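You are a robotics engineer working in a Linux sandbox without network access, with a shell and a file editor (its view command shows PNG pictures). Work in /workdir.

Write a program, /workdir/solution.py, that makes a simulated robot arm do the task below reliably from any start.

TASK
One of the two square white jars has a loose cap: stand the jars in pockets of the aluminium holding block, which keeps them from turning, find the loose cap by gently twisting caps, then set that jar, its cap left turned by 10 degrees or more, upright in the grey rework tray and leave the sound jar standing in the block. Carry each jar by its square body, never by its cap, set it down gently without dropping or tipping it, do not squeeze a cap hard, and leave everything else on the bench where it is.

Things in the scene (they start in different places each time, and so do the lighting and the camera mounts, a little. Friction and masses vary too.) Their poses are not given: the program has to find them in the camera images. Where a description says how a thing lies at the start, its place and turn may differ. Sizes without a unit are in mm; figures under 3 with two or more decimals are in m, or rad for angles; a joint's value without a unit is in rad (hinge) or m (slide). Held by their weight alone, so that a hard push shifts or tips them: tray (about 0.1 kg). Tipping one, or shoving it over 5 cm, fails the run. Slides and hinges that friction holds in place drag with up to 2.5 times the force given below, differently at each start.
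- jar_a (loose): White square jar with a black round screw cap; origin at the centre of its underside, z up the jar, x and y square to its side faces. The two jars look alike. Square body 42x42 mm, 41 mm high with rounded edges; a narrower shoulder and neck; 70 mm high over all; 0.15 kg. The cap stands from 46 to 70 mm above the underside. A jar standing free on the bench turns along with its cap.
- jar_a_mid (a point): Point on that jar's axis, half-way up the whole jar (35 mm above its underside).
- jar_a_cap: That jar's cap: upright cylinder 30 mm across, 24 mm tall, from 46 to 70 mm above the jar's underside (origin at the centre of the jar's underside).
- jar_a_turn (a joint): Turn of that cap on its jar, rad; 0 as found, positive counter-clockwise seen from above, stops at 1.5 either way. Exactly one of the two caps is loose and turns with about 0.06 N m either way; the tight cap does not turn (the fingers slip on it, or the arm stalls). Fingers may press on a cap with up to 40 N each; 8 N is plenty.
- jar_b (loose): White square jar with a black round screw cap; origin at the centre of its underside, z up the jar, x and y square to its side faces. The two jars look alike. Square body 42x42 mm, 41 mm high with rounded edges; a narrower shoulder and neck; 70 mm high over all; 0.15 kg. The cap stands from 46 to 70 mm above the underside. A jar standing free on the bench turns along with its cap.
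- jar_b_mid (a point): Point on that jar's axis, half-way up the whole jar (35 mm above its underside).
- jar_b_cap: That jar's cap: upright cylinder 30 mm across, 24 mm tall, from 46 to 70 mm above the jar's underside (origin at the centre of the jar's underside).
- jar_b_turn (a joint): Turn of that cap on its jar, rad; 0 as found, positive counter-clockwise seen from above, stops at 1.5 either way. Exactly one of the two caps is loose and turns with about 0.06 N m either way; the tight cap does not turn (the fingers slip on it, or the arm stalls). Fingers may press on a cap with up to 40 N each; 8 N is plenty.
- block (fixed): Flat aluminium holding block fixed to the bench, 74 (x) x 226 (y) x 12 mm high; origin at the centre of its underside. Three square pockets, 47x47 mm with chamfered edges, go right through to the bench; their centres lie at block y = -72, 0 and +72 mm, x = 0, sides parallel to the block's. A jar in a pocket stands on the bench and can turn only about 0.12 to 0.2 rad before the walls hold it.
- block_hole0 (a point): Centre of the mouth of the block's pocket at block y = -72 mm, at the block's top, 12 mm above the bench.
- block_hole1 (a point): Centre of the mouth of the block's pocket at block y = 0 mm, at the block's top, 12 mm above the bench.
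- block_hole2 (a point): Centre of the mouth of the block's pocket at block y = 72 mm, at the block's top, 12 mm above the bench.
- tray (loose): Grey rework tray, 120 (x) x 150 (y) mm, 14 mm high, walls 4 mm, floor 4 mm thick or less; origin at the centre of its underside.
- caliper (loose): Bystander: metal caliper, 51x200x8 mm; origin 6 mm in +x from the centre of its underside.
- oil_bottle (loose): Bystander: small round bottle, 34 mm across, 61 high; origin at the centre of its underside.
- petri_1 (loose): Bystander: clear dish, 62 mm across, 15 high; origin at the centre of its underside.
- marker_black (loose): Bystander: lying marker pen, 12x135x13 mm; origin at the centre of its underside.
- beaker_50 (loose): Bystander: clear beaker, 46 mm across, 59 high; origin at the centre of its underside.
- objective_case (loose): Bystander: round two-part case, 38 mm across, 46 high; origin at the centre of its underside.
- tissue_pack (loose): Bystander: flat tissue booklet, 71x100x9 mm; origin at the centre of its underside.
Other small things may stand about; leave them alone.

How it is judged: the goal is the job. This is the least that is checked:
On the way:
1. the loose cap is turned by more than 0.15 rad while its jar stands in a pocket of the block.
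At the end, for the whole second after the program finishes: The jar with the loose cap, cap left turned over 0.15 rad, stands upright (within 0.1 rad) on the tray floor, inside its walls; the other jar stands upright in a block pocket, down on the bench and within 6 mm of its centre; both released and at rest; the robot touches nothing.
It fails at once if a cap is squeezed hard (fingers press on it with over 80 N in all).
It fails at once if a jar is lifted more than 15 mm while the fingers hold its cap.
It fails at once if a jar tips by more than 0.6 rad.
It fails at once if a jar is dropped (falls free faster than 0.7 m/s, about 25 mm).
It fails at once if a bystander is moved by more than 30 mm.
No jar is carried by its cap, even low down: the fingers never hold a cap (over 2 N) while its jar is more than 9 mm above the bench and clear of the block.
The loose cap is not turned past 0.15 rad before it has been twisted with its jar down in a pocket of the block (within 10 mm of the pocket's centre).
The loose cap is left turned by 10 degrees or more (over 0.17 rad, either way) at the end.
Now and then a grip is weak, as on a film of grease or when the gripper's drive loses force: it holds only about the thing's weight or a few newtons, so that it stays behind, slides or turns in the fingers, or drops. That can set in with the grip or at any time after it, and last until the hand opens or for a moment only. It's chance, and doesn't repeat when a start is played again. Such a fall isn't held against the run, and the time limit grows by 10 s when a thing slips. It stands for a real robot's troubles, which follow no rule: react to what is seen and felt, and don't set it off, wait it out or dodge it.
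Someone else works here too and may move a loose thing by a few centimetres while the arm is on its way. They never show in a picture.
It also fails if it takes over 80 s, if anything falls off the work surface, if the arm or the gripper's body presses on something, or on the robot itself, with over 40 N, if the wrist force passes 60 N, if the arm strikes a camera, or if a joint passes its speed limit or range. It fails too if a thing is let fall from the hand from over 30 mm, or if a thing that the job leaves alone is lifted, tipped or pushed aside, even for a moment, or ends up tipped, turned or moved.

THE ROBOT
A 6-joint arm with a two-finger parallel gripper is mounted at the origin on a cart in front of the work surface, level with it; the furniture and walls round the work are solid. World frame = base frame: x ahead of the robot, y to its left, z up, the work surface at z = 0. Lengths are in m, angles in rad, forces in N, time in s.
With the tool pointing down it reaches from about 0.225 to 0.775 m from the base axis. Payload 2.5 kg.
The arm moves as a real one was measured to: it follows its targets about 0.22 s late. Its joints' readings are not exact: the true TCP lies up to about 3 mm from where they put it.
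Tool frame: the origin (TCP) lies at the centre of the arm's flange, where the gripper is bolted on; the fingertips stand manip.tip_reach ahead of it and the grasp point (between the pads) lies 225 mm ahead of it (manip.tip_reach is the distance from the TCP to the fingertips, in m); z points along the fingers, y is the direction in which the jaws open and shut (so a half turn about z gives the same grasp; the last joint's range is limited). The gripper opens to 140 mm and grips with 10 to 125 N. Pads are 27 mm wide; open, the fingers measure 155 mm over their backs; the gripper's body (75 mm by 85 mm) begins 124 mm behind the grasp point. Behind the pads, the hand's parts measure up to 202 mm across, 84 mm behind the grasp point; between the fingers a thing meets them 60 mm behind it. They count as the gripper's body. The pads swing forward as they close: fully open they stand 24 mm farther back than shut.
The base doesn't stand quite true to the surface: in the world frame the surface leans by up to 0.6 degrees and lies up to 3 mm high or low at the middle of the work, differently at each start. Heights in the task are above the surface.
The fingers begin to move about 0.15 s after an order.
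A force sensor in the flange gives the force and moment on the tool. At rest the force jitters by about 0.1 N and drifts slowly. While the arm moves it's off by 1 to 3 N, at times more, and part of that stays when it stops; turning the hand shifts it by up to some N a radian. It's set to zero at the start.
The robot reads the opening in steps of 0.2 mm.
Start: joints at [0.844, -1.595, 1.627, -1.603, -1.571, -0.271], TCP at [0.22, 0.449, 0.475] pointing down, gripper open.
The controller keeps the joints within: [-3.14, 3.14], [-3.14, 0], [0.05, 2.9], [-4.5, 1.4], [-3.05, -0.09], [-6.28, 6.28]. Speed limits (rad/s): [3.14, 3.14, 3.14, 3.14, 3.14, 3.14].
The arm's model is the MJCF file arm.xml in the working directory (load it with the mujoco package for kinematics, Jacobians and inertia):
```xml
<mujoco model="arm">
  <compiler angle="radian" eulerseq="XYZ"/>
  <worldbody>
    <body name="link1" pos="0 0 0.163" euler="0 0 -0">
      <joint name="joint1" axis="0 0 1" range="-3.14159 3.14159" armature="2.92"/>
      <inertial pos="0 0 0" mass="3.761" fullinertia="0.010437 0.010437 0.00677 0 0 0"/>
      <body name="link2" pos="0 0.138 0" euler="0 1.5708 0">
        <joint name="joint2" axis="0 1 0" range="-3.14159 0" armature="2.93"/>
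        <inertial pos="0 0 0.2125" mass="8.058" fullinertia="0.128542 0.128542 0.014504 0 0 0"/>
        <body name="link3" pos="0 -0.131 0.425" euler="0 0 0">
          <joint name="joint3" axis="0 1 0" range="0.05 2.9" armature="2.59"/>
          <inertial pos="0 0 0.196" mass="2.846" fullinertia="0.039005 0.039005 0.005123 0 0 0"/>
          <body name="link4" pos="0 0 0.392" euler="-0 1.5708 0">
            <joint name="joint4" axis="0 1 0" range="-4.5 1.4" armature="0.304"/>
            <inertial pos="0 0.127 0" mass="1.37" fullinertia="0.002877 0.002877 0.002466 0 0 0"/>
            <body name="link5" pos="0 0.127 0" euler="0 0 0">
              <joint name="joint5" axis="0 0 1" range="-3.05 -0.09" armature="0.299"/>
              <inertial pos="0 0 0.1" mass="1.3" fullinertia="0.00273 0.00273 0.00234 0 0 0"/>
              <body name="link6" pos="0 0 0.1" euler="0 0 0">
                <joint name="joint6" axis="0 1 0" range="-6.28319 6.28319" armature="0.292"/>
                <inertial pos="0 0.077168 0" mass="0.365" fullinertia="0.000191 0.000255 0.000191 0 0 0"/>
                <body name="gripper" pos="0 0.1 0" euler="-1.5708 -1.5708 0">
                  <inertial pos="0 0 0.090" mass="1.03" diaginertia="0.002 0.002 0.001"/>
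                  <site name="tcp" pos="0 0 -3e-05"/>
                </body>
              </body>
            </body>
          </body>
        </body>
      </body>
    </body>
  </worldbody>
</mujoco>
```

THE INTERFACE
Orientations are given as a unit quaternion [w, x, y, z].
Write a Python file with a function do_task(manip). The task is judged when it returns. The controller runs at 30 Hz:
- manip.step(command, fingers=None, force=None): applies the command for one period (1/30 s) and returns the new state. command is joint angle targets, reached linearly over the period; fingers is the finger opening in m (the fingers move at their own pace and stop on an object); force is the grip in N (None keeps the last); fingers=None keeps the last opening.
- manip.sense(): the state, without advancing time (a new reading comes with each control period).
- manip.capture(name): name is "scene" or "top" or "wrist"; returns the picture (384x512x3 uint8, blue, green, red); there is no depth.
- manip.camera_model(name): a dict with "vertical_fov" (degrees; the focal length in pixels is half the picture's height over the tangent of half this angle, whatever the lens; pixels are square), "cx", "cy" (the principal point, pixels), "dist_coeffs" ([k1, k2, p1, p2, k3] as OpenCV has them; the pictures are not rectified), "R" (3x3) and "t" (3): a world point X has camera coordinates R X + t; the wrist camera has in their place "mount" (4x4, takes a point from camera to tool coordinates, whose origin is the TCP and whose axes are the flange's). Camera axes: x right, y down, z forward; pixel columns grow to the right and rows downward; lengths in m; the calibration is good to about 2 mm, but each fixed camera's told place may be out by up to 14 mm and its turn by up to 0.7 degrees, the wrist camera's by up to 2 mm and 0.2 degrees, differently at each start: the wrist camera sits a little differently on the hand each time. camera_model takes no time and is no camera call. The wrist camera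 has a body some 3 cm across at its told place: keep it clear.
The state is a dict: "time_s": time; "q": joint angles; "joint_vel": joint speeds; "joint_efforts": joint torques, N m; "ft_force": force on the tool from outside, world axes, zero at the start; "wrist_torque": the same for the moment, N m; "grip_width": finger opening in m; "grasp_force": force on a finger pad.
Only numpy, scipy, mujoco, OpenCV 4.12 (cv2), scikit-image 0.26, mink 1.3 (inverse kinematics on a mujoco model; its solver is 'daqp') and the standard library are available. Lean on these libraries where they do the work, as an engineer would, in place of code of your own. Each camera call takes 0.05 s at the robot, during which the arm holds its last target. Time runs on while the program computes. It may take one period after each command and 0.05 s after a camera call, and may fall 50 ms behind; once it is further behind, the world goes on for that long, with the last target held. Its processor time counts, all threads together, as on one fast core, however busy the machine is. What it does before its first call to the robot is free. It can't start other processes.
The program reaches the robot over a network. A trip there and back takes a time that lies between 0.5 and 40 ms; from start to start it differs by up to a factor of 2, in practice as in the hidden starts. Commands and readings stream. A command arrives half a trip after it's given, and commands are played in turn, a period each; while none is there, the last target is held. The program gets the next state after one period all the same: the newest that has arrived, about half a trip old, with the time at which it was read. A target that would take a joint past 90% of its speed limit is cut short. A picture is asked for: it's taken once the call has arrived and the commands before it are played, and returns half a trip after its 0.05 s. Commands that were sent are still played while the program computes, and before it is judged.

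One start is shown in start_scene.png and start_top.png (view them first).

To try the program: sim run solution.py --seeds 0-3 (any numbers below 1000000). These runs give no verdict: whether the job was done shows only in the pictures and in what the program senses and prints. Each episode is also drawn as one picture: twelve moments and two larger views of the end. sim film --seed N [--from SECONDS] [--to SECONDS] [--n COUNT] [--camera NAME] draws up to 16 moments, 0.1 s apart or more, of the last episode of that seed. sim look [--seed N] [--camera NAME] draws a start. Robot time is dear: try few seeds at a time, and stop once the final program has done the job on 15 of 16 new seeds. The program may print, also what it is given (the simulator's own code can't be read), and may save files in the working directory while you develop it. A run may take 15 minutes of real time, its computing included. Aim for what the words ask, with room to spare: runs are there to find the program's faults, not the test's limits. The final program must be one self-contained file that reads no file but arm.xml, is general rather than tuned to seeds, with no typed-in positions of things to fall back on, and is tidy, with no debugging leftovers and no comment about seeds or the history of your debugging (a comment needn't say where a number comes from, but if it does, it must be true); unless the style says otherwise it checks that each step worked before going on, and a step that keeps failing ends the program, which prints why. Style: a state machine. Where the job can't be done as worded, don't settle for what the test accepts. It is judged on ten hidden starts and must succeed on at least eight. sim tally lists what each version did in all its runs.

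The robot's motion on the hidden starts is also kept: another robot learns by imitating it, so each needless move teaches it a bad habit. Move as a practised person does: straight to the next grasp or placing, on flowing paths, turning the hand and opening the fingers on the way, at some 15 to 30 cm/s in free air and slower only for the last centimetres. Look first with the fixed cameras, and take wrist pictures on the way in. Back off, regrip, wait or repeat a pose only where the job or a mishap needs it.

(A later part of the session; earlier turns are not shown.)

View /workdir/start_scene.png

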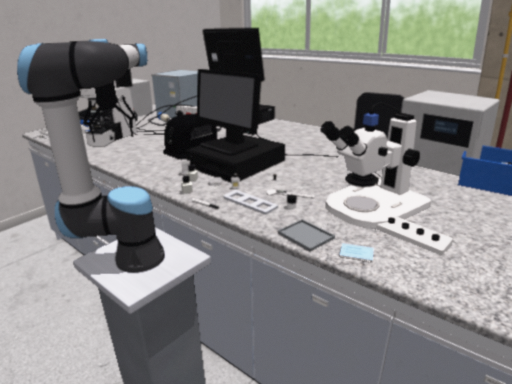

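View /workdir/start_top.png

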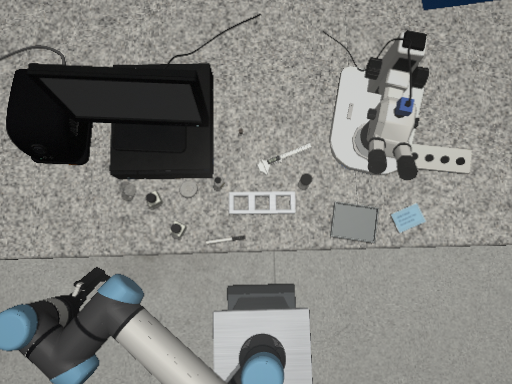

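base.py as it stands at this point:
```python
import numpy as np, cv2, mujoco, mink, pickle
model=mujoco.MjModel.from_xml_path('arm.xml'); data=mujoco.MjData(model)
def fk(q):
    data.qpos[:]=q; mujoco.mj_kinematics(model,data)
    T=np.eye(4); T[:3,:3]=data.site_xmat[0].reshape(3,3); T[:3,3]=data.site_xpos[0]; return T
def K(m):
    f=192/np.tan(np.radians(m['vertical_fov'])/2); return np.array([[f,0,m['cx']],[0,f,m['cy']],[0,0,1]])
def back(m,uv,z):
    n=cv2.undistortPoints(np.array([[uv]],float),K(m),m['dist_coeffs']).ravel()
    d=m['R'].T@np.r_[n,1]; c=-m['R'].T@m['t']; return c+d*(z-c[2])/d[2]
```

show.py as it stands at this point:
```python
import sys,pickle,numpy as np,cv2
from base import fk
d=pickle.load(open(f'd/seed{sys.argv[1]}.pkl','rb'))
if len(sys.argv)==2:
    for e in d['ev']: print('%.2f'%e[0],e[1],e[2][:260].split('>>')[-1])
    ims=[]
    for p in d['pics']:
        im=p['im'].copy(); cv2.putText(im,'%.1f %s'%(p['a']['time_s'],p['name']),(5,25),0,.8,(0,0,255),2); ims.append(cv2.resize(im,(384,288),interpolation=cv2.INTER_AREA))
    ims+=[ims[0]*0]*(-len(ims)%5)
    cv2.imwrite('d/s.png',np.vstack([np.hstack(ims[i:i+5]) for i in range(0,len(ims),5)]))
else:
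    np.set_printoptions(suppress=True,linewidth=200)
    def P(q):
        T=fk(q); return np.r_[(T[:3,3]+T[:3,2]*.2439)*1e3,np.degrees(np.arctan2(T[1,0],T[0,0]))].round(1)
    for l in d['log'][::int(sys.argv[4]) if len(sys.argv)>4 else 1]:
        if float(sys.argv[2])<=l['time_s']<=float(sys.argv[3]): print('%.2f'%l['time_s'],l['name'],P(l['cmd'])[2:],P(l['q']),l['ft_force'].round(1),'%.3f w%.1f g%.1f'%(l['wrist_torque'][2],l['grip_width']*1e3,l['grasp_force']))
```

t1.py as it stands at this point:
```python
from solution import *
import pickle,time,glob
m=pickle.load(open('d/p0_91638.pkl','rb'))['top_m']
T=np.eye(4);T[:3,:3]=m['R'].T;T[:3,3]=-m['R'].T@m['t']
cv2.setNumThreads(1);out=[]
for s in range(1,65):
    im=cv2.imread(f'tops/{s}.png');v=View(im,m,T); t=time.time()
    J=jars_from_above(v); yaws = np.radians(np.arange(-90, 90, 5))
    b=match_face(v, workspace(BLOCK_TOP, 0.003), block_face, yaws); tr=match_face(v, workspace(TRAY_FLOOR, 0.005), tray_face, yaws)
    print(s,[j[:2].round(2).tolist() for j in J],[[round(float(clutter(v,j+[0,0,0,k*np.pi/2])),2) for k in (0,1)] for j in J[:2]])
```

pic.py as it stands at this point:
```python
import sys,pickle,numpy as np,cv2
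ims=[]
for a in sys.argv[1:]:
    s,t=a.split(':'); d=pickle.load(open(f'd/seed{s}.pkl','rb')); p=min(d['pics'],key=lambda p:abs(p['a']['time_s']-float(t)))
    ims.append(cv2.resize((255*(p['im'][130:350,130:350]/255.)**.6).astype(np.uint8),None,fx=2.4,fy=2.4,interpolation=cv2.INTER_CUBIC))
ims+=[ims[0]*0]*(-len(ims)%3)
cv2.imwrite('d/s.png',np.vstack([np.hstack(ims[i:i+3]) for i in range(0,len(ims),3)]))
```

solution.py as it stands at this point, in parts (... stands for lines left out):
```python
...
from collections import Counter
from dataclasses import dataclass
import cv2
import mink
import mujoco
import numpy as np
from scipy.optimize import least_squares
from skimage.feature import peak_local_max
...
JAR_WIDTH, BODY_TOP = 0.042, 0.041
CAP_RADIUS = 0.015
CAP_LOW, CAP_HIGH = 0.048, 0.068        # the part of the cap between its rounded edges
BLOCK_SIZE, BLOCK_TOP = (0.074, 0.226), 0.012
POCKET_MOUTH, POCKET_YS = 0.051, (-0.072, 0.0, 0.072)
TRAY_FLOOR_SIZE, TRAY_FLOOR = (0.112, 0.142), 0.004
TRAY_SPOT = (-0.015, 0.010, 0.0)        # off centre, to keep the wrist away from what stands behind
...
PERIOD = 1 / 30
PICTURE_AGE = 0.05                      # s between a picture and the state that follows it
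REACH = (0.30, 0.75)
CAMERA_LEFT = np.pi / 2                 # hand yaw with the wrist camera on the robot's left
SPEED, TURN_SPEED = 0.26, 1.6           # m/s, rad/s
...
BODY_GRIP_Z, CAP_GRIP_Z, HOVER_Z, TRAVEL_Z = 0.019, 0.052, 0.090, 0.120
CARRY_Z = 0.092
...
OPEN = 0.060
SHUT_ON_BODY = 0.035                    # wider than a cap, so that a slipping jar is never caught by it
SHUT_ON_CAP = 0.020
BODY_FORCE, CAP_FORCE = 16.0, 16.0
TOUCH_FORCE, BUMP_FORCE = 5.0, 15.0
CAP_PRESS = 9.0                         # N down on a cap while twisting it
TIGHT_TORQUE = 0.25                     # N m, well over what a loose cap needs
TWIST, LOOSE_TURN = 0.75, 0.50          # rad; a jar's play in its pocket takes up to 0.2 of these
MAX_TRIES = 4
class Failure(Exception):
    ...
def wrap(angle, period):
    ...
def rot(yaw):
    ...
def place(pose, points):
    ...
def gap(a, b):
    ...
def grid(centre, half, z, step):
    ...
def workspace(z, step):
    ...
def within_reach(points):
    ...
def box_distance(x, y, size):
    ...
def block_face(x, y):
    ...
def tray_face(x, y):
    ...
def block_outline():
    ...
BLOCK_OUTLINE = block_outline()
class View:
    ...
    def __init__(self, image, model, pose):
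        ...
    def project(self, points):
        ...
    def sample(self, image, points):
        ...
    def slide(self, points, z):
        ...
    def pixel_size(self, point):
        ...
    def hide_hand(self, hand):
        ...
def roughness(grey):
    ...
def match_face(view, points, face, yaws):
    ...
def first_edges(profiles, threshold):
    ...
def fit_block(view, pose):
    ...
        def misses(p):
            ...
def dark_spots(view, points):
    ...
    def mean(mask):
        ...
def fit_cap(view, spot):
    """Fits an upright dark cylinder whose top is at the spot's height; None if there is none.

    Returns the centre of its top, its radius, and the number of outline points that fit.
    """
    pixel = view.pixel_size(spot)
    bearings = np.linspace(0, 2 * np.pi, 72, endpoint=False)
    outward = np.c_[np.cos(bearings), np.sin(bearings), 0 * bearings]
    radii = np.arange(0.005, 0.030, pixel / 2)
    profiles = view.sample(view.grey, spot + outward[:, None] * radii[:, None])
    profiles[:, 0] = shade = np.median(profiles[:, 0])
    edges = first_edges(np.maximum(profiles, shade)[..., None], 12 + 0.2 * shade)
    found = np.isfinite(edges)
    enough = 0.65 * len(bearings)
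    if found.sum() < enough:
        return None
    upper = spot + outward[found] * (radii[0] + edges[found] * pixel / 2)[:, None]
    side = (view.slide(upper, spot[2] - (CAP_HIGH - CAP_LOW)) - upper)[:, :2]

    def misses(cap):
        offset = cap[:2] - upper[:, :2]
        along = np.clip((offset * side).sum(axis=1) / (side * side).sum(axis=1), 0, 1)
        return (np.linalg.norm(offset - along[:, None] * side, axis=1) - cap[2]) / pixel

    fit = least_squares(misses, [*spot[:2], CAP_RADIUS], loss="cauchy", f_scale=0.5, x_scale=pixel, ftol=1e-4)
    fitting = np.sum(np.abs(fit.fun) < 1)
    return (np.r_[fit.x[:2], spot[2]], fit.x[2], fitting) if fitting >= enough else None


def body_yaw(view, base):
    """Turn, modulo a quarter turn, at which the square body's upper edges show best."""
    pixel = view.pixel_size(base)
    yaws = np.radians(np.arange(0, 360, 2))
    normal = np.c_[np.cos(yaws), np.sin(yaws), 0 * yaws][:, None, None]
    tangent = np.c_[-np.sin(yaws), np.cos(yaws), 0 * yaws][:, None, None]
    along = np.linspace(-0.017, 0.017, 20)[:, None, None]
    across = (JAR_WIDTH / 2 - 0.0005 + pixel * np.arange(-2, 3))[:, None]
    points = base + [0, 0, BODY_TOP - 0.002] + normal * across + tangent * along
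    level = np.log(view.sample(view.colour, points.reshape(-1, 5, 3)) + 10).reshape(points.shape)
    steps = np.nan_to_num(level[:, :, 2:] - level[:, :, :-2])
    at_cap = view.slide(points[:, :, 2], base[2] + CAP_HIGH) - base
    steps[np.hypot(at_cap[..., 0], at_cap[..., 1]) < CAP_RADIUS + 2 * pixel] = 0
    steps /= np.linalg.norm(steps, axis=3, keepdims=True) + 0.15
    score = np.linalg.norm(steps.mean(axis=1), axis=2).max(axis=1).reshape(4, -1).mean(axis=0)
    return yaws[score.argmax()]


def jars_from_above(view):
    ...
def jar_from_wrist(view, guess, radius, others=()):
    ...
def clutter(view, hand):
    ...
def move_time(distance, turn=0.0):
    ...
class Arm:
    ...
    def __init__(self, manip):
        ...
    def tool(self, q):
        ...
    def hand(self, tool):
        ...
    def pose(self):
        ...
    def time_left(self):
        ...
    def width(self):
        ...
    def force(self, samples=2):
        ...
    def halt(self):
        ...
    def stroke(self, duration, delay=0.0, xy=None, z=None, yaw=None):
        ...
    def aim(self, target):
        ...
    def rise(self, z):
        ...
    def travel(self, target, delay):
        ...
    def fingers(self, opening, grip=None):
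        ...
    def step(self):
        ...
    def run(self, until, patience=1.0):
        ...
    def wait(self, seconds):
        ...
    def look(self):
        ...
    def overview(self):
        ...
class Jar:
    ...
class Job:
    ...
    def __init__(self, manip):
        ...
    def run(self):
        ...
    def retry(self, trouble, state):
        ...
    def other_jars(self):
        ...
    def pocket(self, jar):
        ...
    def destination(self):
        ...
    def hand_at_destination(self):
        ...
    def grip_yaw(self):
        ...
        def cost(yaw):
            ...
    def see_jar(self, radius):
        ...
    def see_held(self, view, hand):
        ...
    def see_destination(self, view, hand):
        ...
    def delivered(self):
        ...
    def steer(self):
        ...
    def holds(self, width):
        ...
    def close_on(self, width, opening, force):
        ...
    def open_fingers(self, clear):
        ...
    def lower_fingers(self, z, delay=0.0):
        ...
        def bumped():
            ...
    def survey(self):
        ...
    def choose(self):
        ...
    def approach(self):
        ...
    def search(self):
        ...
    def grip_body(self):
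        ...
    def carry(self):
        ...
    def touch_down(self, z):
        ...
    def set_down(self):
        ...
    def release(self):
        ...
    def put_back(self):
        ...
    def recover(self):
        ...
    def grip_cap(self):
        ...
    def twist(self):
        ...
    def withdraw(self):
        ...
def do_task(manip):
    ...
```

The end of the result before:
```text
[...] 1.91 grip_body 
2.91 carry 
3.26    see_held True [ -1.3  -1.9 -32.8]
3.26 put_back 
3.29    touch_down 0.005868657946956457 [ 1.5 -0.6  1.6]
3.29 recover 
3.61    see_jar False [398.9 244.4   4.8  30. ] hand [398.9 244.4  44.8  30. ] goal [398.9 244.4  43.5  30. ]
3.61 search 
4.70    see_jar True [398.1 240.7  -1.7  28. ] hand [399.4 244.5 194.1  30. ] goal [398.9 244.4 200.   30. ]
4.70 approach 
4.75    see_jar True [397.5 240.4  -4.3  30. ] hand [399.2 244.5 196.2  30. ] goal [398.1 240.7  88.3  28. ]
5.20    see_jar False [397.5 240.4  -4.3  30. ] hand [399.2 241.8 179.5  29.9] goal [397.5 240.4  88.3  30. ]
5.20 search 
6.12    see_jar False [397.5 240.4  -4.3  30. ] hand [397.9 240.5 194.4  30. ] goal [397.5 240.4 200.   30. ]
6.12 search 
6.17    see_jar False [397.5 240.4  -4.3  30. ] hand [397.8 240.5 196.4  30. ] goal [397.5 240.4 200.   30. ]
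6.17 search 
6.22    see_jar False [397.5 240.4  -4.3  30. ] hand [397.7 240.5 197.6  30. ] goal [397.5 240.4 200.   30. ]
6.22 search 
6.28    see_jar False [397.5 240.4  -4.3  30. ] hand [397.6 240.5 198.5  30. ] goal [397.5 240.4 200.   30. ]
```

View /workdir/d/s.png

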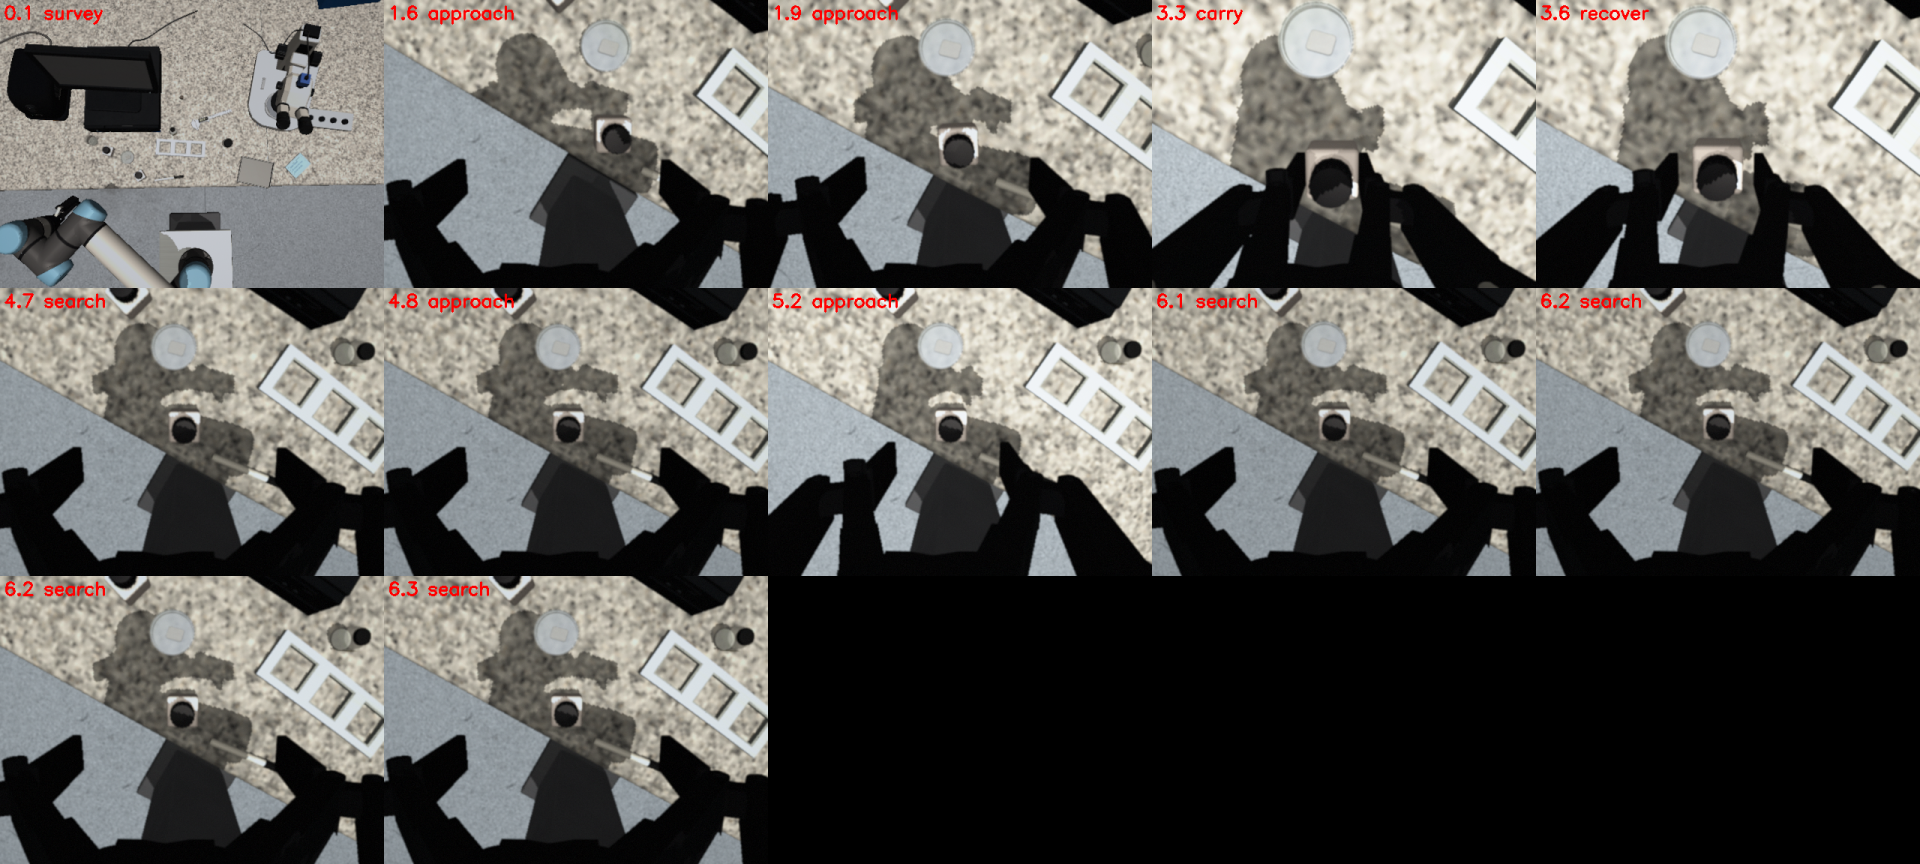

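```bash
cd /workdir; python - <<'E'
import pickle,numpy as np,cv2
from base import fk
W,H=1500,170
rows=[]
for s in (1,2,3,4,6):
    d=pickle.load(open(f'd/seed{s}.pkl','rb')); L=d['log']; im=np.full((H+90,W,3),255,np.uint8)
    t=np.array([l['time_s'] for l in L])
    for v,c in (([l['grasp_force']*8 for l in L],(0,0,255)),([l['ft_force'][2]*10+60 for l in L],(255,0,0)),([(fk(l['q'])[2,3]-.2439)*1500 for l in L],(0,150,0))):
        cv2.polylines(im,[np.int32(np.c_[t*53,H+85-np.array(v)])],False,c,1)
    cv2.putText(im,str(s),(5,20),0,.7,(0,0,0),2); rows.append(im)
cv2.imwrite('d/s2.png',np.vstack(rows))
E
python pic.py 5:3.6 5:5.2 5:6.1; python show.py 4 22.2 23.6;python show.py 3 24 25.2
```

View /workdir/d/s2.png

View /workdir/d/s.png

```text
22.21 set_down [50.2 76.3] [ 457.1 -306.8   70.2   75. ] [ 1.3  0.1 -2. ] 0.015 w41.3 g16.2
22.24 set_down [48.3 77.2] [ 457.1 -306.9   66.9   75.1] [ 1.1  0.1 -1.7] 0.008 w41.3 g16.2
22.27 set_down [47.3 78.2] [ 457.2 -307.    63.7   75.2] [ 0.9 -0.4 -2.1] 0.001 w41.3 g16.2
22.31 set_down [47.  79.2] [ 457.3 -307.1   60.7   75.5] [ 1.3 -0.  -2.1] 0.001 w41.3 g16.2
22.34 set_down [46.5 80.2] [ 457.4 -307.3   58.    75.9] [ 1.3 -0.4 -1.7] 0.005 w41.3 g16.2
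22.38 set_down [45.7 81.2] [ 457.6 -307.6   55.5   76.4] [ 1.5 -0.2 -1.7] 0.012 w41.3 g16.2
22.41 set_down [44.7 82. ] [ 457.9 -307.9   53.6   77. ] [ 1.1  0.1 -1.2] 0.005 w41.3 g16.2
22.44 set_down [43.4 82.6] [ 458.2 -308.3   51.9   77.7] [ 0.9  0.5 -1.6] -0.011 w41.3 g16.2
22.48 set_down [42.  82.9] [ 458.4 -308.7   50.3   78.4] [ 0.3  0.3 -1.4] -0.009 w41.3 g16.2
22.51 set_down [40.5 83. ] [ 458.8 -309.1   48.9   79.2] [ 0.8 -0.2 -1.1] -0.002 w41.3 g15.8
22.54 set_down [39. 83.] [ 459.1 -309.5   47.6   79.9] [ 1.1  0.2 -1.3] 0.010 w41.3 g15.5
22.57 set_down [37.4 83. ] [ 459.3 -309.9   46.3   80.5] [ 1.2 -0.7 -1.2] 0.003 w41.3 g15.3
22.61 set_down [35.8 83. ] [ 459.6 -310.2   45.    81.1] [ 1.5 -0.4 -1.3] -0.007 w41.3 g15.0
22.64 set_down [34.3 83. ] [ 459.7 -310.5   43.6   81.5] [ 0.9 -0.2 -0.9] -0.004 w41.3 g14.8
22.68 set_down [32.8 83. ] [ 459.9 -310.7   42.2   81.9] [ 1.3 -0.8 -1. ] 0.007 w41.3 g14.5
22.71 set_down [31.5 83. ] [ 460.  -310.8   40.7   82.1] [ 1.1 -1.1 -0.3] 0.006 w41.3 g14.2
22.74 set_down [30.4 83. ] [ 460.1 -310.9   39.3   82.3] [ 0.4 -0.6 -0.2] -0.000 w41.3 g12.3
22.77 set_down [29.5 83. ] [ 460.1 -311.    37.8   82.5] [0.6 0.4 1. ] -0.002 w41.3 g11.8
22.81 set_down [28.9 83. ] [ 460.2 -311.1   36.5   82.6] [-0.5 -0.2  2.2] 0.002 w41.3 g11.5
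22.84 set_down [28.5 83. ] [ 460.3 -311.2   35.2   82.7] [ 0.3 -0.3  1.7] -0.009 w41.3 g11.6
22.88 set_down [28.3 83. ] [ 460.3 -311.3   33.9   82.8] [ 0.7 -1.2  1.6] -0.003 w41.3 g11.6
22.91 set_down [28.1 83. ] [ 460.3 -311.3   32.8   82.8] [ 0.9 -0.7  1.8] -0.007 w41.5 g11.6
22.94 set_down [27.9 83. ] [ 460.3 -311.3   31.9   82.9] [ 0.7 -0.9  1.2] 0.009 w41.5 g11.6
22.98 set_down [27.7 83. ] [ 460.3 -311.3   31.    82.9] [ 0.4 -0.8  1.6] -0.001 w41.5 g11.6
23.01 set_down [27.5 83. ] [ 460.3 -311.3   30.4   82.9] [ 0.2 -0.2  1.6] 0.002 w41.5 g11.6
23.04 set_down [27.2 83. ] [ 460.3 -311.3   29.8   82.9] [ 0.2 -0.1  1.9] 0.005 w41.5 g11.6
23.07 set_down [27. 83.] [ 460.3 -311.4   29.3   83. ] [-0.1 -0.6  1.8] -0.002 w41.5 g11.6
23.11 set_down [26.8 83. ] [ 460.3 -311.4   28.9   83. ] [ 0.1 -0.4  1.9] 0.011 w41.5 g11.6
23.14 set_down [26.5 83. ] [ 460.3 -311.4   28.5   83. ] [-0.1 -0.4  1.8] 0.000 w41.5 g11.6
23.18 set_down [26.3 83. ] [ 460.3 -311.4   28.2   83. ] [ 0.1 -0.5  1.7] 0.003 w41.5 g11.6
23.21 set_down [26. 83.] [ 460.3 -311.4   27.9   83. ] [-0.1 -0.2  2. ] 0.003 w41.5 g11.6
23.24 set_down [25.7 83. ] [ 460.3 -311.4   27.5   83. ] [-0.1 -0.6  2.2] 0.013 w41.5 g11.6
23.27 set_down [25.5 83. ] [ 460.3 -311.4   27.3   83. ] [ 0.1 -0.5  2.1] 0.006 w41.5 g11.6
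23.31 set_down [25.2 83. ] [ 460.3 -311.4   27.    83. ] [-0.1 -0.3  1.9] -0.008 w41.5 g11.6
23.34 set_down [25. 83.] [ 460.3 -311.4   26.7   83. ] [-0.1 -0.6  1.9] -0.005 w41.5 g11.6
23.38 set_down [24.7 83. ] [ 460.3 -311.4   26.4   83. ] [-0.2 -0.7  2. ] -0.003 w41.5 g11.6
23.41 set_down [24.4 83. ] [ 460.3 -311.4   26.2   83. ] [-0.1 -0.6  1.9] 0.007 w41.5 g11.6
23.44 set_down [24.1 83. ] [ 460.3 -311.4   25.9   83. ] [-0.  -0.6  1.9] -0.005 w41.5 g11.6
23.48 set_down [23.9 83. ] [ 460.3 -311.4   25.6   83. ] [-0.2 -0.7  2.1] -0.010 w41.5 g11.6
23.51 set_down [23.6 83. ] [ 460.3 -311.4   25.4   83. ] [ 0.1 -0.6  1.8] -0.000 w41.5 g11.6
23.54 set_down [23.3 83. ] [ 460.3 -311.4   25.1   83. ] [-0.1 -0.5  1.6] 0.010 w41.5 g11.6
23.57 set_down [23.1 83. ] [ 460.3 -311.4   24.9   83. ] [ 0.2 -0.8  1.5] 0.002 w41.5 g11.6
24.02 set_down [22.8 84. ] [ 392.1 -259.1   24.4   84. ] [-0.1  0.6 -1.5] 0.011 w41.6 g15.7
24.06 set_down [22.5 84. ] [ 392.1 -259.1   24.1   84. ] [-0.3  0.4 -1.8] -0.002 w41.6 g15.7
24.09 set_down [22.2 84. ] [ 392.1 -259.1   23.8   84. ] [-0.3  0.2 -1.7] -0.001 w41.6 g15.7
24.12 set_down [22. 84.] [ 392.1 -259.1   23.6   84. ] [-0.4  0.5 -1.6] 0.020 w41.6 g15.7
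24.16 set_down [21.7 84. ] [ 392.1 -259.1   23.3   84. ] [-0.4 -0.1 -2. ] -0.004 w41.6 g15.7
24.19 set_down [21.4 84. ] [ 392.1 -259.1   23.    84. ] [-0.4  0.3 -1.7] 0.012 w41.6 g15.7
24.23 set_down [21.2 84. ] [ 392.1 -259.1   22.8   84. ] [-0.8  0.2 -1.9] 0.003 w41.6 g15.7
24.26 set_down [20.9 84. ] [ 392.1 -259.1   22.5   84. ] [-0.5  0.3 -1.7] -0.009 w41.6 g15.7
24.29 set_down [20.6 84. ] [ 392.1 -259.1   22.2   84. ] [-0.8  0.4 -1.7] 0.004 w41.6 g15.7
24.32 set_down [20.3 84. ] [ 392.1 -259.1   21.9   84. ] [-0.5  0.4 -1.8] 0.010 w41.6 g15.7
24.36 set_down [20.1 84. ] [ 392.1 -259.1   21.7   84. ] [-0.6  0.3 -1.5] 0.007 w41.6 g15.7
24.39 set_down [19.8 84. ] [ 392.1 -259.2   21.5   84. ] [-2.1  2.2  7.6] 0.007 w41.6 g16.4
24.43 release [21.5 84. ] [ 392.2 -259.3   21.4   84. ] [-3.   2.6 11.5] 0.006 w41.6 g16.6
24.46 release [21.5 84. ] [ 392.3 -259.4   21.4   84. ] [-3.3  3.3 14.8] 0.000 w41.6 g16.8
24.49 release [21.5 84. ] [ 392.4 -259.5   21.4   84. ] [-3.1  2.8 13.1] 0.003 w41.6 g16.7
24.52 release [21.5 84. ] [ 392.4 -259.5   21.5   84. ] [-2.2  2.  10.2] -0.004 w41.6 g16.5
24.56 release [21.5 84. ] [ 392.3 -259.5   21.5   84. ] [-0.5  0.6  0. ] 0.008 w43.9 g0.0
24.59 release [21.5 84. ] [ 392.2 -259.3   21.3   84. ] [-0.4  0.3  0.4] 0.005 w51.6 g0.0
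24.68 withdraw [22.2 84. ] [ 392.1 -259.2   21.3   84. ] [-0.1  0.1 -0.1] -0.013 w60.0 g0.0
24.71 withdraw [24.2 84. ] [ 392.1 -259.2   21.3   84. ] [-0.3  0.1  0.1] 0.004 w60.0 g0.0
24.74 withdraw [27.3 84. ] [ 392.1 -259.2   21.4   84. ] [-0.5 -0.  -0.2] -0.011 w60.0 g0.0
24.77 withdraw [31.4 84. ] [ 392.  -259.1   21.7   84. ] [-0.2 -0.1 -0.3] 0.003 w60.0 g0.0
24.81 withdraw [36.2 84. ] [ 392.  -259.1   22.3   84. ] [-0.4  0.2 -0.9] -0.009 w60.0 g0.0
24.84 withdraw [41.8 84. ] [ 392.  -259.1   23.5   84. ] [-0.1  0.3 -1.7] 0.007 w60.0 g0.0
24.88 withdraw [47.8 84. ] [ 392.  -259.    25.2   84. ] [-0.3  0.3 -1.1] 0.007 w60.0 g0.0
24.91 withdraw [54.2 84. ] [ 392.  -259.1   27.6   84. ] [-0.2  0.1 -1.5] -0.006 w60.0 g0.0
24.94 withdraw [60.7 84. ] [ 392.  -259.1   30.7   84. ] [-0.3  0.1 -1.4] -0.010 w60.0 g0.0
24.98 withdraw [67.3 84. ] [ 392.  -259.1   34.4   84. ] [-0.5  1.2 -1.6] 0.003 w60.0 g0.0
25.01 withdraw [73.7 84. ] [ 392.1 -259.2   38.6   84. ] [-0.3  0.8 -0.7] 0.002 w60.0 g0.0
25.04 withdraw [79.9 84. ] [ 392.1 -259.3   43.4   84. ] [ 0.3  1.  -0.5] -0.007 w60.0 g0.0
25.07 withdraw [85.6 84. ] [ 392.2 -259.4   48.6   84. ] [-0.1 -0.1 -1.8] -0.008 w60.0 g0.0
25.11 withdraw [90.6 84. ] [ 392.3 -259.4   54.1   84. ] [ 0.3  0.9 -1.2] 0.008 w60.0 g0.0
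25.14 withdraw [94.9 84. ] [ 392.4 -259.5   59.7   84. ] [-0.2  0.2 -0.8] 0.010 w60.0 g0.0
25.18 withdraw [98.3 84. ] [ 392.4 -259.6   65.4   84. ] [ 0.1  0.6 -0.8] -0.004 w60.0 g0.0
```

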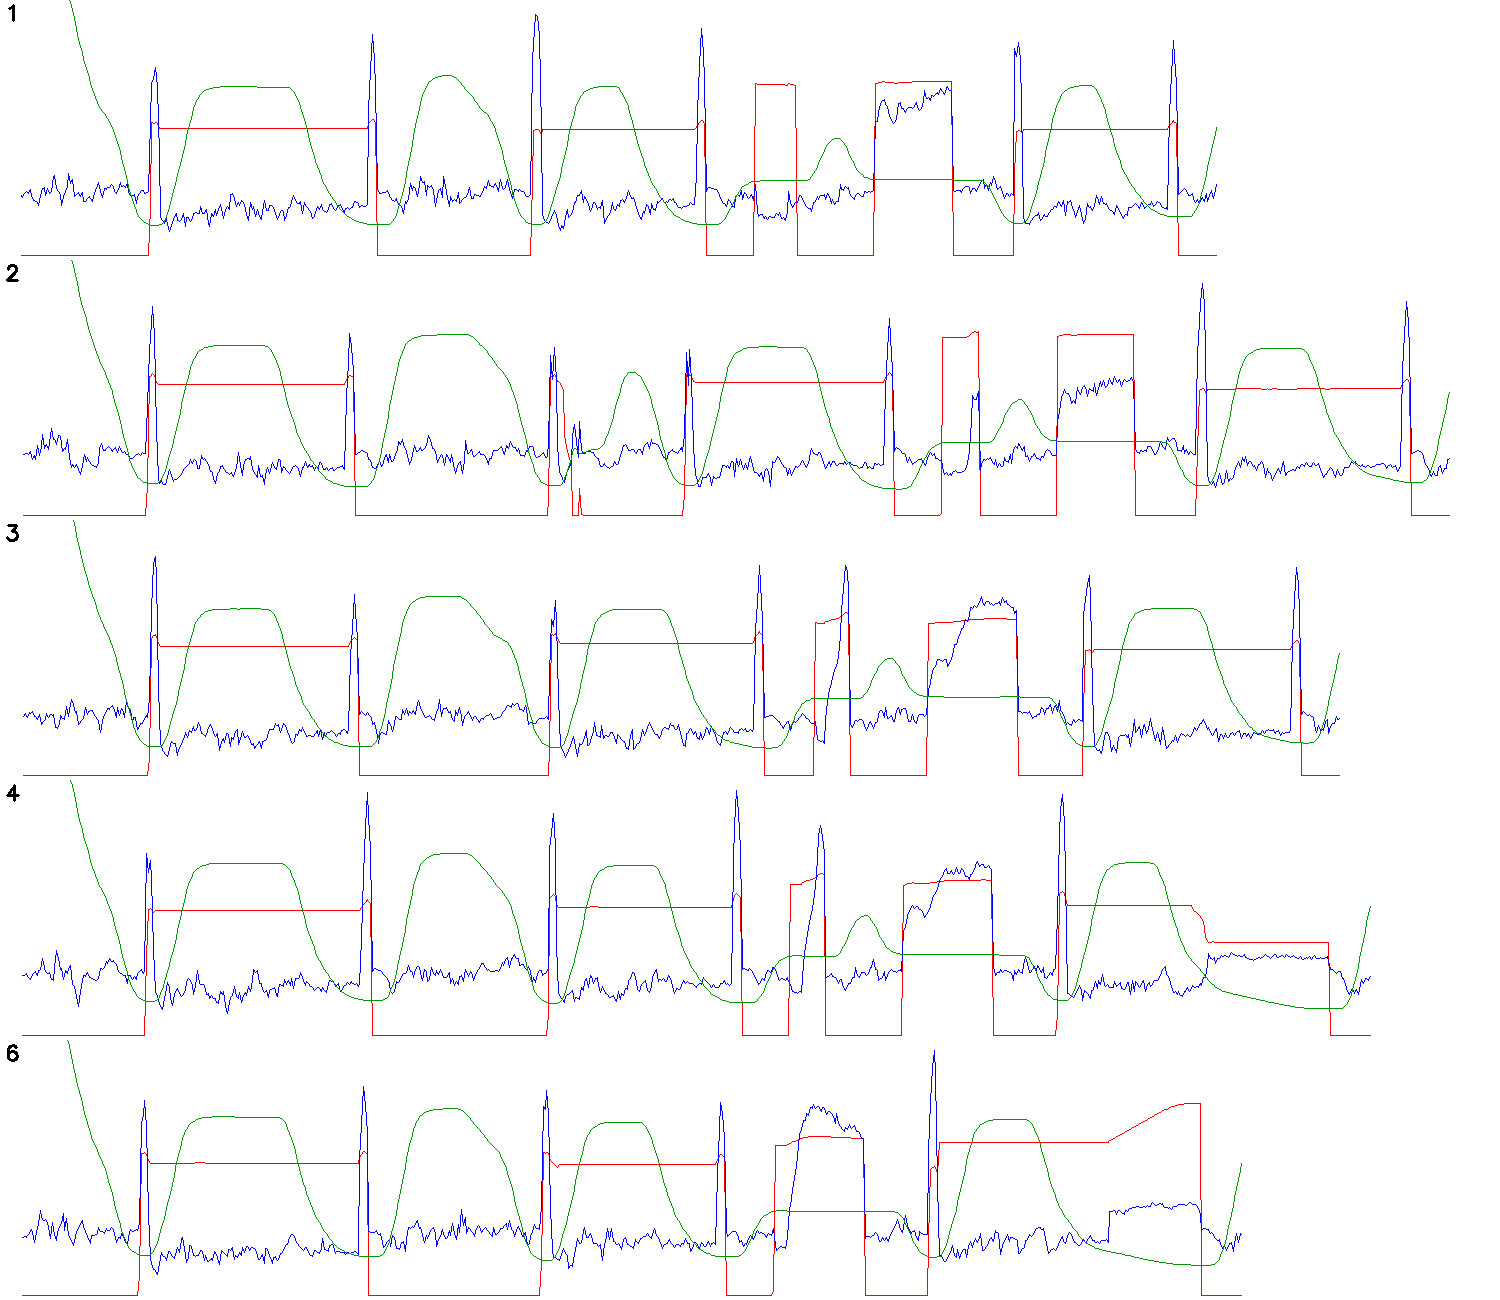

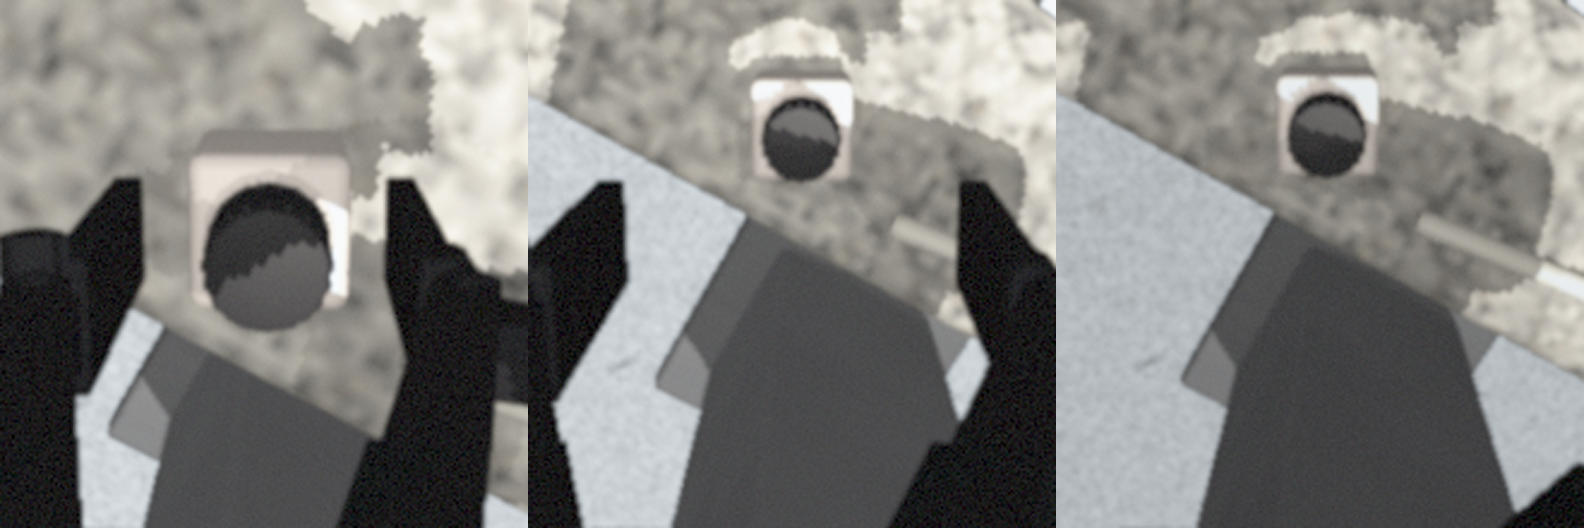

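```bash
cd /workdir; cat > ed.py <<'E'
s=open('solution.py').read()
def rep(a,b):
    global s
    assert s.count(a)==1,(s.count(a),a); s=s.replace(a,b)
def between(a,b,new):
    global s
    i=s.index(a); j=s.index(b,i); s=s[:i]+new+s[j:]
def save(): open('solution.py','w').write(s)
E
cp solution.py old.py; python - <<'E'
from ed import *
between("    pixel = view.pixel_size(spot)\n    bearings","def body_yaw",'''    pixel = view.pixel_size(spot)
    bearings = np.linspace(0, 2 * np.pi, 72, endpoint=False)
    outward = np.c_[np.cos(bearings), np.sin(bearings), 0 * bearings]
    drop = np.array([0, 0, CAP_HIGH - CAP_LOW])

    def fit_outline(starts, length, guess, least_shade=0.0):
        steps = np.arange(0, length, pixel / 2)
        profiles = view.sample(view.grey, starts[:, None] + outward[:, None] * steps[:, None])
        profiles[:, 0] = shade = np.maximum(profiles[:, 0], least_shade)
        edges = first_edges(np.maximum(profiles, shade[:, None])[..., None], 10 + 0.15 * shade)
        found = np.isfinite(edges)
        if found.sum() < len(bearings) / 2:
            return None
        upper = starts[found] + outward[found] * edges[found, None] * pixel / 2
        side = (view.slide(upper, spot[2] - drop[2]) - upper)[:, :2]

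        def misses(cap):
            offset = cap[:2] - upper[:, :2]
            along = np.clip((offset * side).sum(axis=1) / (side * side).sum(axis=1), 0, 1)
            return (np.linalg.norm(offset - along[:, None] * side, axis=1) - cap[2]) / pixel

        fit = least_squares(misses, guess, loss="cauchy", f_scale=0.5, x_scale=pixel, ftol=1e-3)
        return np.r_[fit.x[:2], spot[2]], fit.x[2], np.sum(np.abs(fit.fun) < 1)

    # A shadow may cross the cap: first go by its lightest part, then by the shade just inside the outline.
    lightest = np.percentile(view.sample(view.grey, (spot + 0.007 * outward)[None]), 90)
    rough = fit_outline(spot + 0.005 * outward, 0.025, [*spot[:2], CAP_RADIUS], lightest)
    if rough is None:
        return None
    upper = rough[0] + rough[1] * outward
    lower = view.slide(upper - drop, spot[2])
    outline = np.where(((lower - upper) * outward).sum(axis=1, keepdims=True) > 0, lower, upper)
    cap = fit_outline(outline - 3 * pixel * outward, 7 * pixel, [*rough[0][:2], rough[1]])
    return cap if cap and cap[2] >= 0.6 * len(bearings) else None


''')
save()
E
cat > t4.py <<'E'
import solution as N, old as O, pickle,sys,time,numpy as np
from base import fk
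np.set_printoptions(suppress=True)
for s in sys.argv[1:]:
    d=pickle.load(open(f'd/seed{s}.pkl','rb')); cam=d['cam']
    for p in d['pics'][1:]:
        T=fk(p['a']['q']-p['a']['joint_vel']*.05); v=N.View(p['im'],cam,T@cam['mount']); tip=T[:3,3]+T[:3,2]*.2439
        g=np.r_[tip[:2],tip[2]-.02 if p['a']['grasp_force']>1 else 0]; r=''
        for M in (O,N):
            t=time.time(); b=M.jar_from_wrist(v,g,.08); r+=' | '+(str(((b-g)*1e3).round(1)) if b is not None else 'NONE')+' %dms'%((time.time()-t)*1e3)
        c=N.fit_cap(v,b+[0,0,.068]) if b is not None else None
        print(s,'%.1f'%p['a']['time_s'],p['name'],r,c and (c[2],round(c[1]*1e3,2)))
E
python t4.py 2 4 5 6; python t1.py | grep -v '^[0-9]* \[\[[^]]*\], \[[^]]*\]\] '
```

```text
2 1.5 approach  | [ 36.8 -40.    0.4] 12ms | [ 36.7 -40.1  -0.2] 14ms (np.int64(66), np.float64(14.99))
2 1.8 approach  | [ -0.5 -11.4   0.7] 11ms | [ -0.5 -11.4   0.7] 11ms (np.int64(69), np.float64(14.99))
2 3.2 carry  | [ 0.6 -1.9  0.4] 11ms | [ 0.7 -1.9  0.6] 11ms (np.int64(67), np.float64(15.0))
2 4.8 carry  | [ 1.9 -0.6  0.6] 11ms | [ 1.9 -0.6  0.6] 11ms (np.int64(70), np.float64(15.0))
2 5.4 set_down  | [ 1.9 -0.3  1.1] 10ms | [ 1.9 -0.5  0.7] 11ms (np.int64(68), np.float64(15.0))
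2 6.8 release  | [ 2.  -1.  -0.7] 10ms | [ 2.1 -0.9 -0.4] 12ms (np.int64(70), np.float64(14.99))
2 9.0 approach  | [19.3 51.6 -3.7] 21ms | [19.3 51.6 -3.7] 25ms (np.int64(71), np.float64(14.99))
2 9.4 approach  | [11.8  3.  -1. ] 10ms | [11.8  3.  -0.9] 10ms (np.int64(71), np.float64(15.02))
2 10.7 carry  | [ 1.9 -0.2 -5.3] 10ms | [ 1.7 -0.6 -6.1] 11ms (np.int64(71), np.float64(15.05))
2 11.2 approach  | [ 1.7 -1.3  0.9] 11ms | [ 1.7 -1.3  0.9] 12ms (np.int64(71), np.float64(14.98))
2 11.9 approach  | [-0.8 -0.9 -0.2] 9ms | [-0.9 -1.  -0.5] 10ms (np.int64(72), np.float64(15.0))
2 13.3 carry  | [2.4 0.6 2.2] 10ms | [2.4 0.4 2. ] 12ms (np.int64(72), np.float64(14.98))
2 15.0 carry  | [2.2 1.4 2.8] 10ms | [2.2 1.4 2.7] 12ms (np.int64(71), np.float64(14.99))
2 15.5 set_down  | [2.1 1.3 2.3] 12ms | [2.1 1.4 2.6] 14ms (np.int64(70), np.float64(14.98))
2 17.0 release  | [ 2.3  1.  -0.3] 12ms | [ 2.4  1.  -0.2] 14ms (np.int64(71), np.float64(15.0))
2 23.0 carry  | [ 1.9 -0.5  0.2] 11ms | [ 1.9 -0.4  0.4] 12ms (np.int64(70), np.float64(15.0))
2 24.1 carry  | [ 1.9 -0.5  0.3] 12ms | [ 1.9 -0.4  0.5] 14ms (np.int64(72), np.float64(15.0))
2 24.4 carry  | [ 1.8 -0.9 -0.5] 12ms | [ 1.8 -0.6 -0. ] 12ms (np.int64(67), np.float64(15.0))
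2 24.9 set_down  | [ 1.7 -0.8 -0.2] 11ms | [ 1.9 -0.4  0.7] 13ms (np.int64(70), np.float64(14.99))
2 26.7 release  | [ 2.1 -0.7  2.5] 11ms | [ 2.  -0.7  2.1] 13ms (np.int64(69), np.float64(14.98))
4 1.4 approach  | [ 63.2 -13.3   3.3] 21ms | [ 63.3 -13.4   3. ] 22ms (np.int64(71), np.float64(15.0))
4 1.8 approach  | [14.8 -1.1  2.4] 11ms | [14.8 -1.3  1.6] 12ms (np.int64(72), np.float64(14.98))
4 3.1 carry  | [ 1.6  0.9 -0.6] 12ms | [ 1.6  0.8 -0.8] 13ms (np.int64(69), np.float64(15.01))
4 5.1 carry  | [ 1.7  0.4 -0.7] 11ms | [ 1.7  0.4 -0.9] 12ms (np.int64(71), np.float64(15.0))
4 5.7 set_down  | [ 1.7  0.5 -0.7] 11ms | [ 1.6  0.4 -0.9] 13ms (np.int64(71), np.float64(15.01))
4 7.1 release  | [1.9 0.5 2.8] 11ms | [1.9 0.6 3. ] 12ms (np.int64(71), np.float64(14.98))
4 9.0 approach  | [-8.  61.8 -2. ] 21ms | [-8.  61.8 -2.3] 22ms (np.int64(72), np.float64(15.0))
4 9.3 approach  | [-2.9 14.3  1. ] 12ms | [-2.8 14.2  0.5] 14ms (np.int64(72), np.float64(15.0))
4 10.7 carry  | [1.7 0.2 1.1] 12ms | [1.6 0.2 1.3] 13ms (np.int64(67), np.float64(14.98))
4 12.2 carry  | [ 1.6 -0.1  0.8] 12ms | [ 1.6 -0.2  0.5] 13ms (np.int64(72), np.float64(14.99))
4 12.7 set_down  | [ 1.6 -0.   1. ] 11ms | [ 1.6 -0.   1. ] 13ms (np.int64(70), np.float64(14.99))
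4 14.1 release  | [ 1.9 -0.1  2.8] 12ms | [ 1.9 -0.1  2.8] 14ms (np.int64(71), np.float64(14.98))
4 20.3 carry  | [ 1.6 -0.2  0. ] 13ms | [ 1.6 -0.3 -0.2] 13ms (np.int64(71), np.float64(14.99))
4 21.6 carry  | [ 1.6 -0.3  0. ] 12ms | [ 1.5 -0.4 -0.3] 14ms (np.int64(68), np.float64(15.01))
4 22.1 set_down  | [ 1.5 -0.4 -0.3] 11ms | [ 1.5 -0.5 -0.5] 13ms (np.int64(71), np.float64(15.02))
4 25.2 release  | [2.1 1.7 8. ] 12ms | [2.1 1.9 8.4] 13ms (np.int64(66), np.float64(14.92))
5 1.6 approach  | [ 37.4 -41.8   3.6] 12ms | [ 37.2 -42.3   1.8] 22ms (np.int64(70), np.float64(14.99))
5 1.9 approach  | [ 9.  -6.8  4.1] 11ms | [ 8.6 -7.2  2. ] 13ms (np.int64(71), np.float64(14.98))
5 3.3 carry  | NONE 38ms | [ -0.   -2.3 -12.3] 13ms (np.int64(68), np.float64(15.09))
5 3.6 recover  | NONE 35ms | [ 0.8 -3.1  1.7] 14ms (np.int64(69), np.float64(15.0))
5 4.7 search  | [-1.5 -3.8 -2.1] 12ms | [-0.6 -3.6  1.3] 13ms (np.int64(71), np.float64(14.99))
5 4.8 approach  | [-1.7 -4.  -3.5] 11ms | [-0.4 -3.5  1.7] 12ms (np.int64(71), np.float64(14.98))
5 5.2 approach  | NONE 27ms | [-0.  -1.3  2.3] 13ms (np.int64(72), np.float64(15.0))
5 6.1 search  | NONE 27ms | [1.  0.3 2.2] 12ms (np.int64(70), np.float64(15.0))
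5 6.2 search  | NONE 30ms | [0.9 0.3 0.3] 14ms (np.int64(72), np.float64(15.01))
5 6.2 search  | NONE 33ms | [1.2 0.4 1.3] 12ms (np.int64(72), np.float64(15.03))
5 6.3 search  | NONE 36ms | [ 1.1  0.4 -0.1] 13ms (np.int64(70), np.float64(15.0))
6 1.4 approach  | [57.7 -6.9  6.8] 14ms | [58.2 -7.1  5.5] 17ms (np.int64(72), np.float64(14.98))
6 1.7 approach  | [10.3  3.6  6.7] 11ms | [10.6  3.5  5.8] 13ms (np.int64(72), np.float64(14.98))
6 3.0 carry  | [ 1.4  1.7 -1.2] 11ms | [ 1.4  1.6 -1.2] 14ms (np.int64(71), np.float64(15.02))
6 5.1 carry  | [ 2.1  0.5 -1. ] 11ms | [ 2.1  0.5 -0.8] 13ms (np.int64(72), np.float64(15.0))
6 5.7 set_down  | [ 2.1  0.6 -0.8] 12ms | [ 2.1  0.6 -0.7] 14ms (np.int64(70), np.float64(15.0))
6 7.0 release  | [2.5 0.8 5.3] 12ms | [2.5 0.8 5.4] 13ms (np.int64(71), np.float64(14.95))
6 8.9 approach  | [ 4.  57.1  4.6] 20ms | [ 4.1 57.   4.3] 20ms (np.int64(72), np.float64(15.01))
6 9.2 approach  | [ 1.1 11.   2.9] 11ms | [ 1.  11.   3.7] 12ms (np.int64(72), np.float64(14.99))
6 10.6 carry  | [2.  0.6 0.5] 11ms | [1.9 0.7 0.7] 12ms (np.int64(71), np.float64(14.99))
6 11.9 carry  | [ 2.  -0.3  0.2] 11ms | [ 2.  -0.2  0.5] 12ms (np.int64(70), np.float64(15.0))
6 12.5 set_down  | [ 2.  -0.2  0.4] 11ms | [ 2.  -0.1  0.7] 13ms (np.int64(70), np.float64(14.99))
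6 13.8 release  | [2.6 0.4 5.5] 12ms | [2.6 0.4 5.6] 13ms (np.int64(71), np.float64(14.94))
6 17.9 carry  | [ 2.   0.2 -0.1] 11ms | [ 2.   0.2 -0.1] 12ms (np.int64(71), np.float64(15.0))
6 19.2 carry  | [2.  0.  0.3] 11ms | [ 2.  -0.   0.1] 13ms (np.int64(70), np.float64(15.0))
6 19.7 set_down  | [ 2.  -0.1  0.2] 11ms | [ 2.  -0.1  0.2] 13ms (np.int64(67), np.float64(15.0))
6 22.8 release  | [2.5 0.5 9.6] 11ms | [ 2.6  0.7 10. ] 13ms (np.int64(67), np.float64(14.9))
20 [[0.4, 0.39], [0.46, 0.23], [0.53, -0.05], [0.48, 0.28]] [[0.05, 0.01], [0.01, 0.02]]
58 [[0.44, 0.46], [0.46, 0.34], [0.35, 0.54]] [[0.05, 0.1], [0.06, 0.15]]
```

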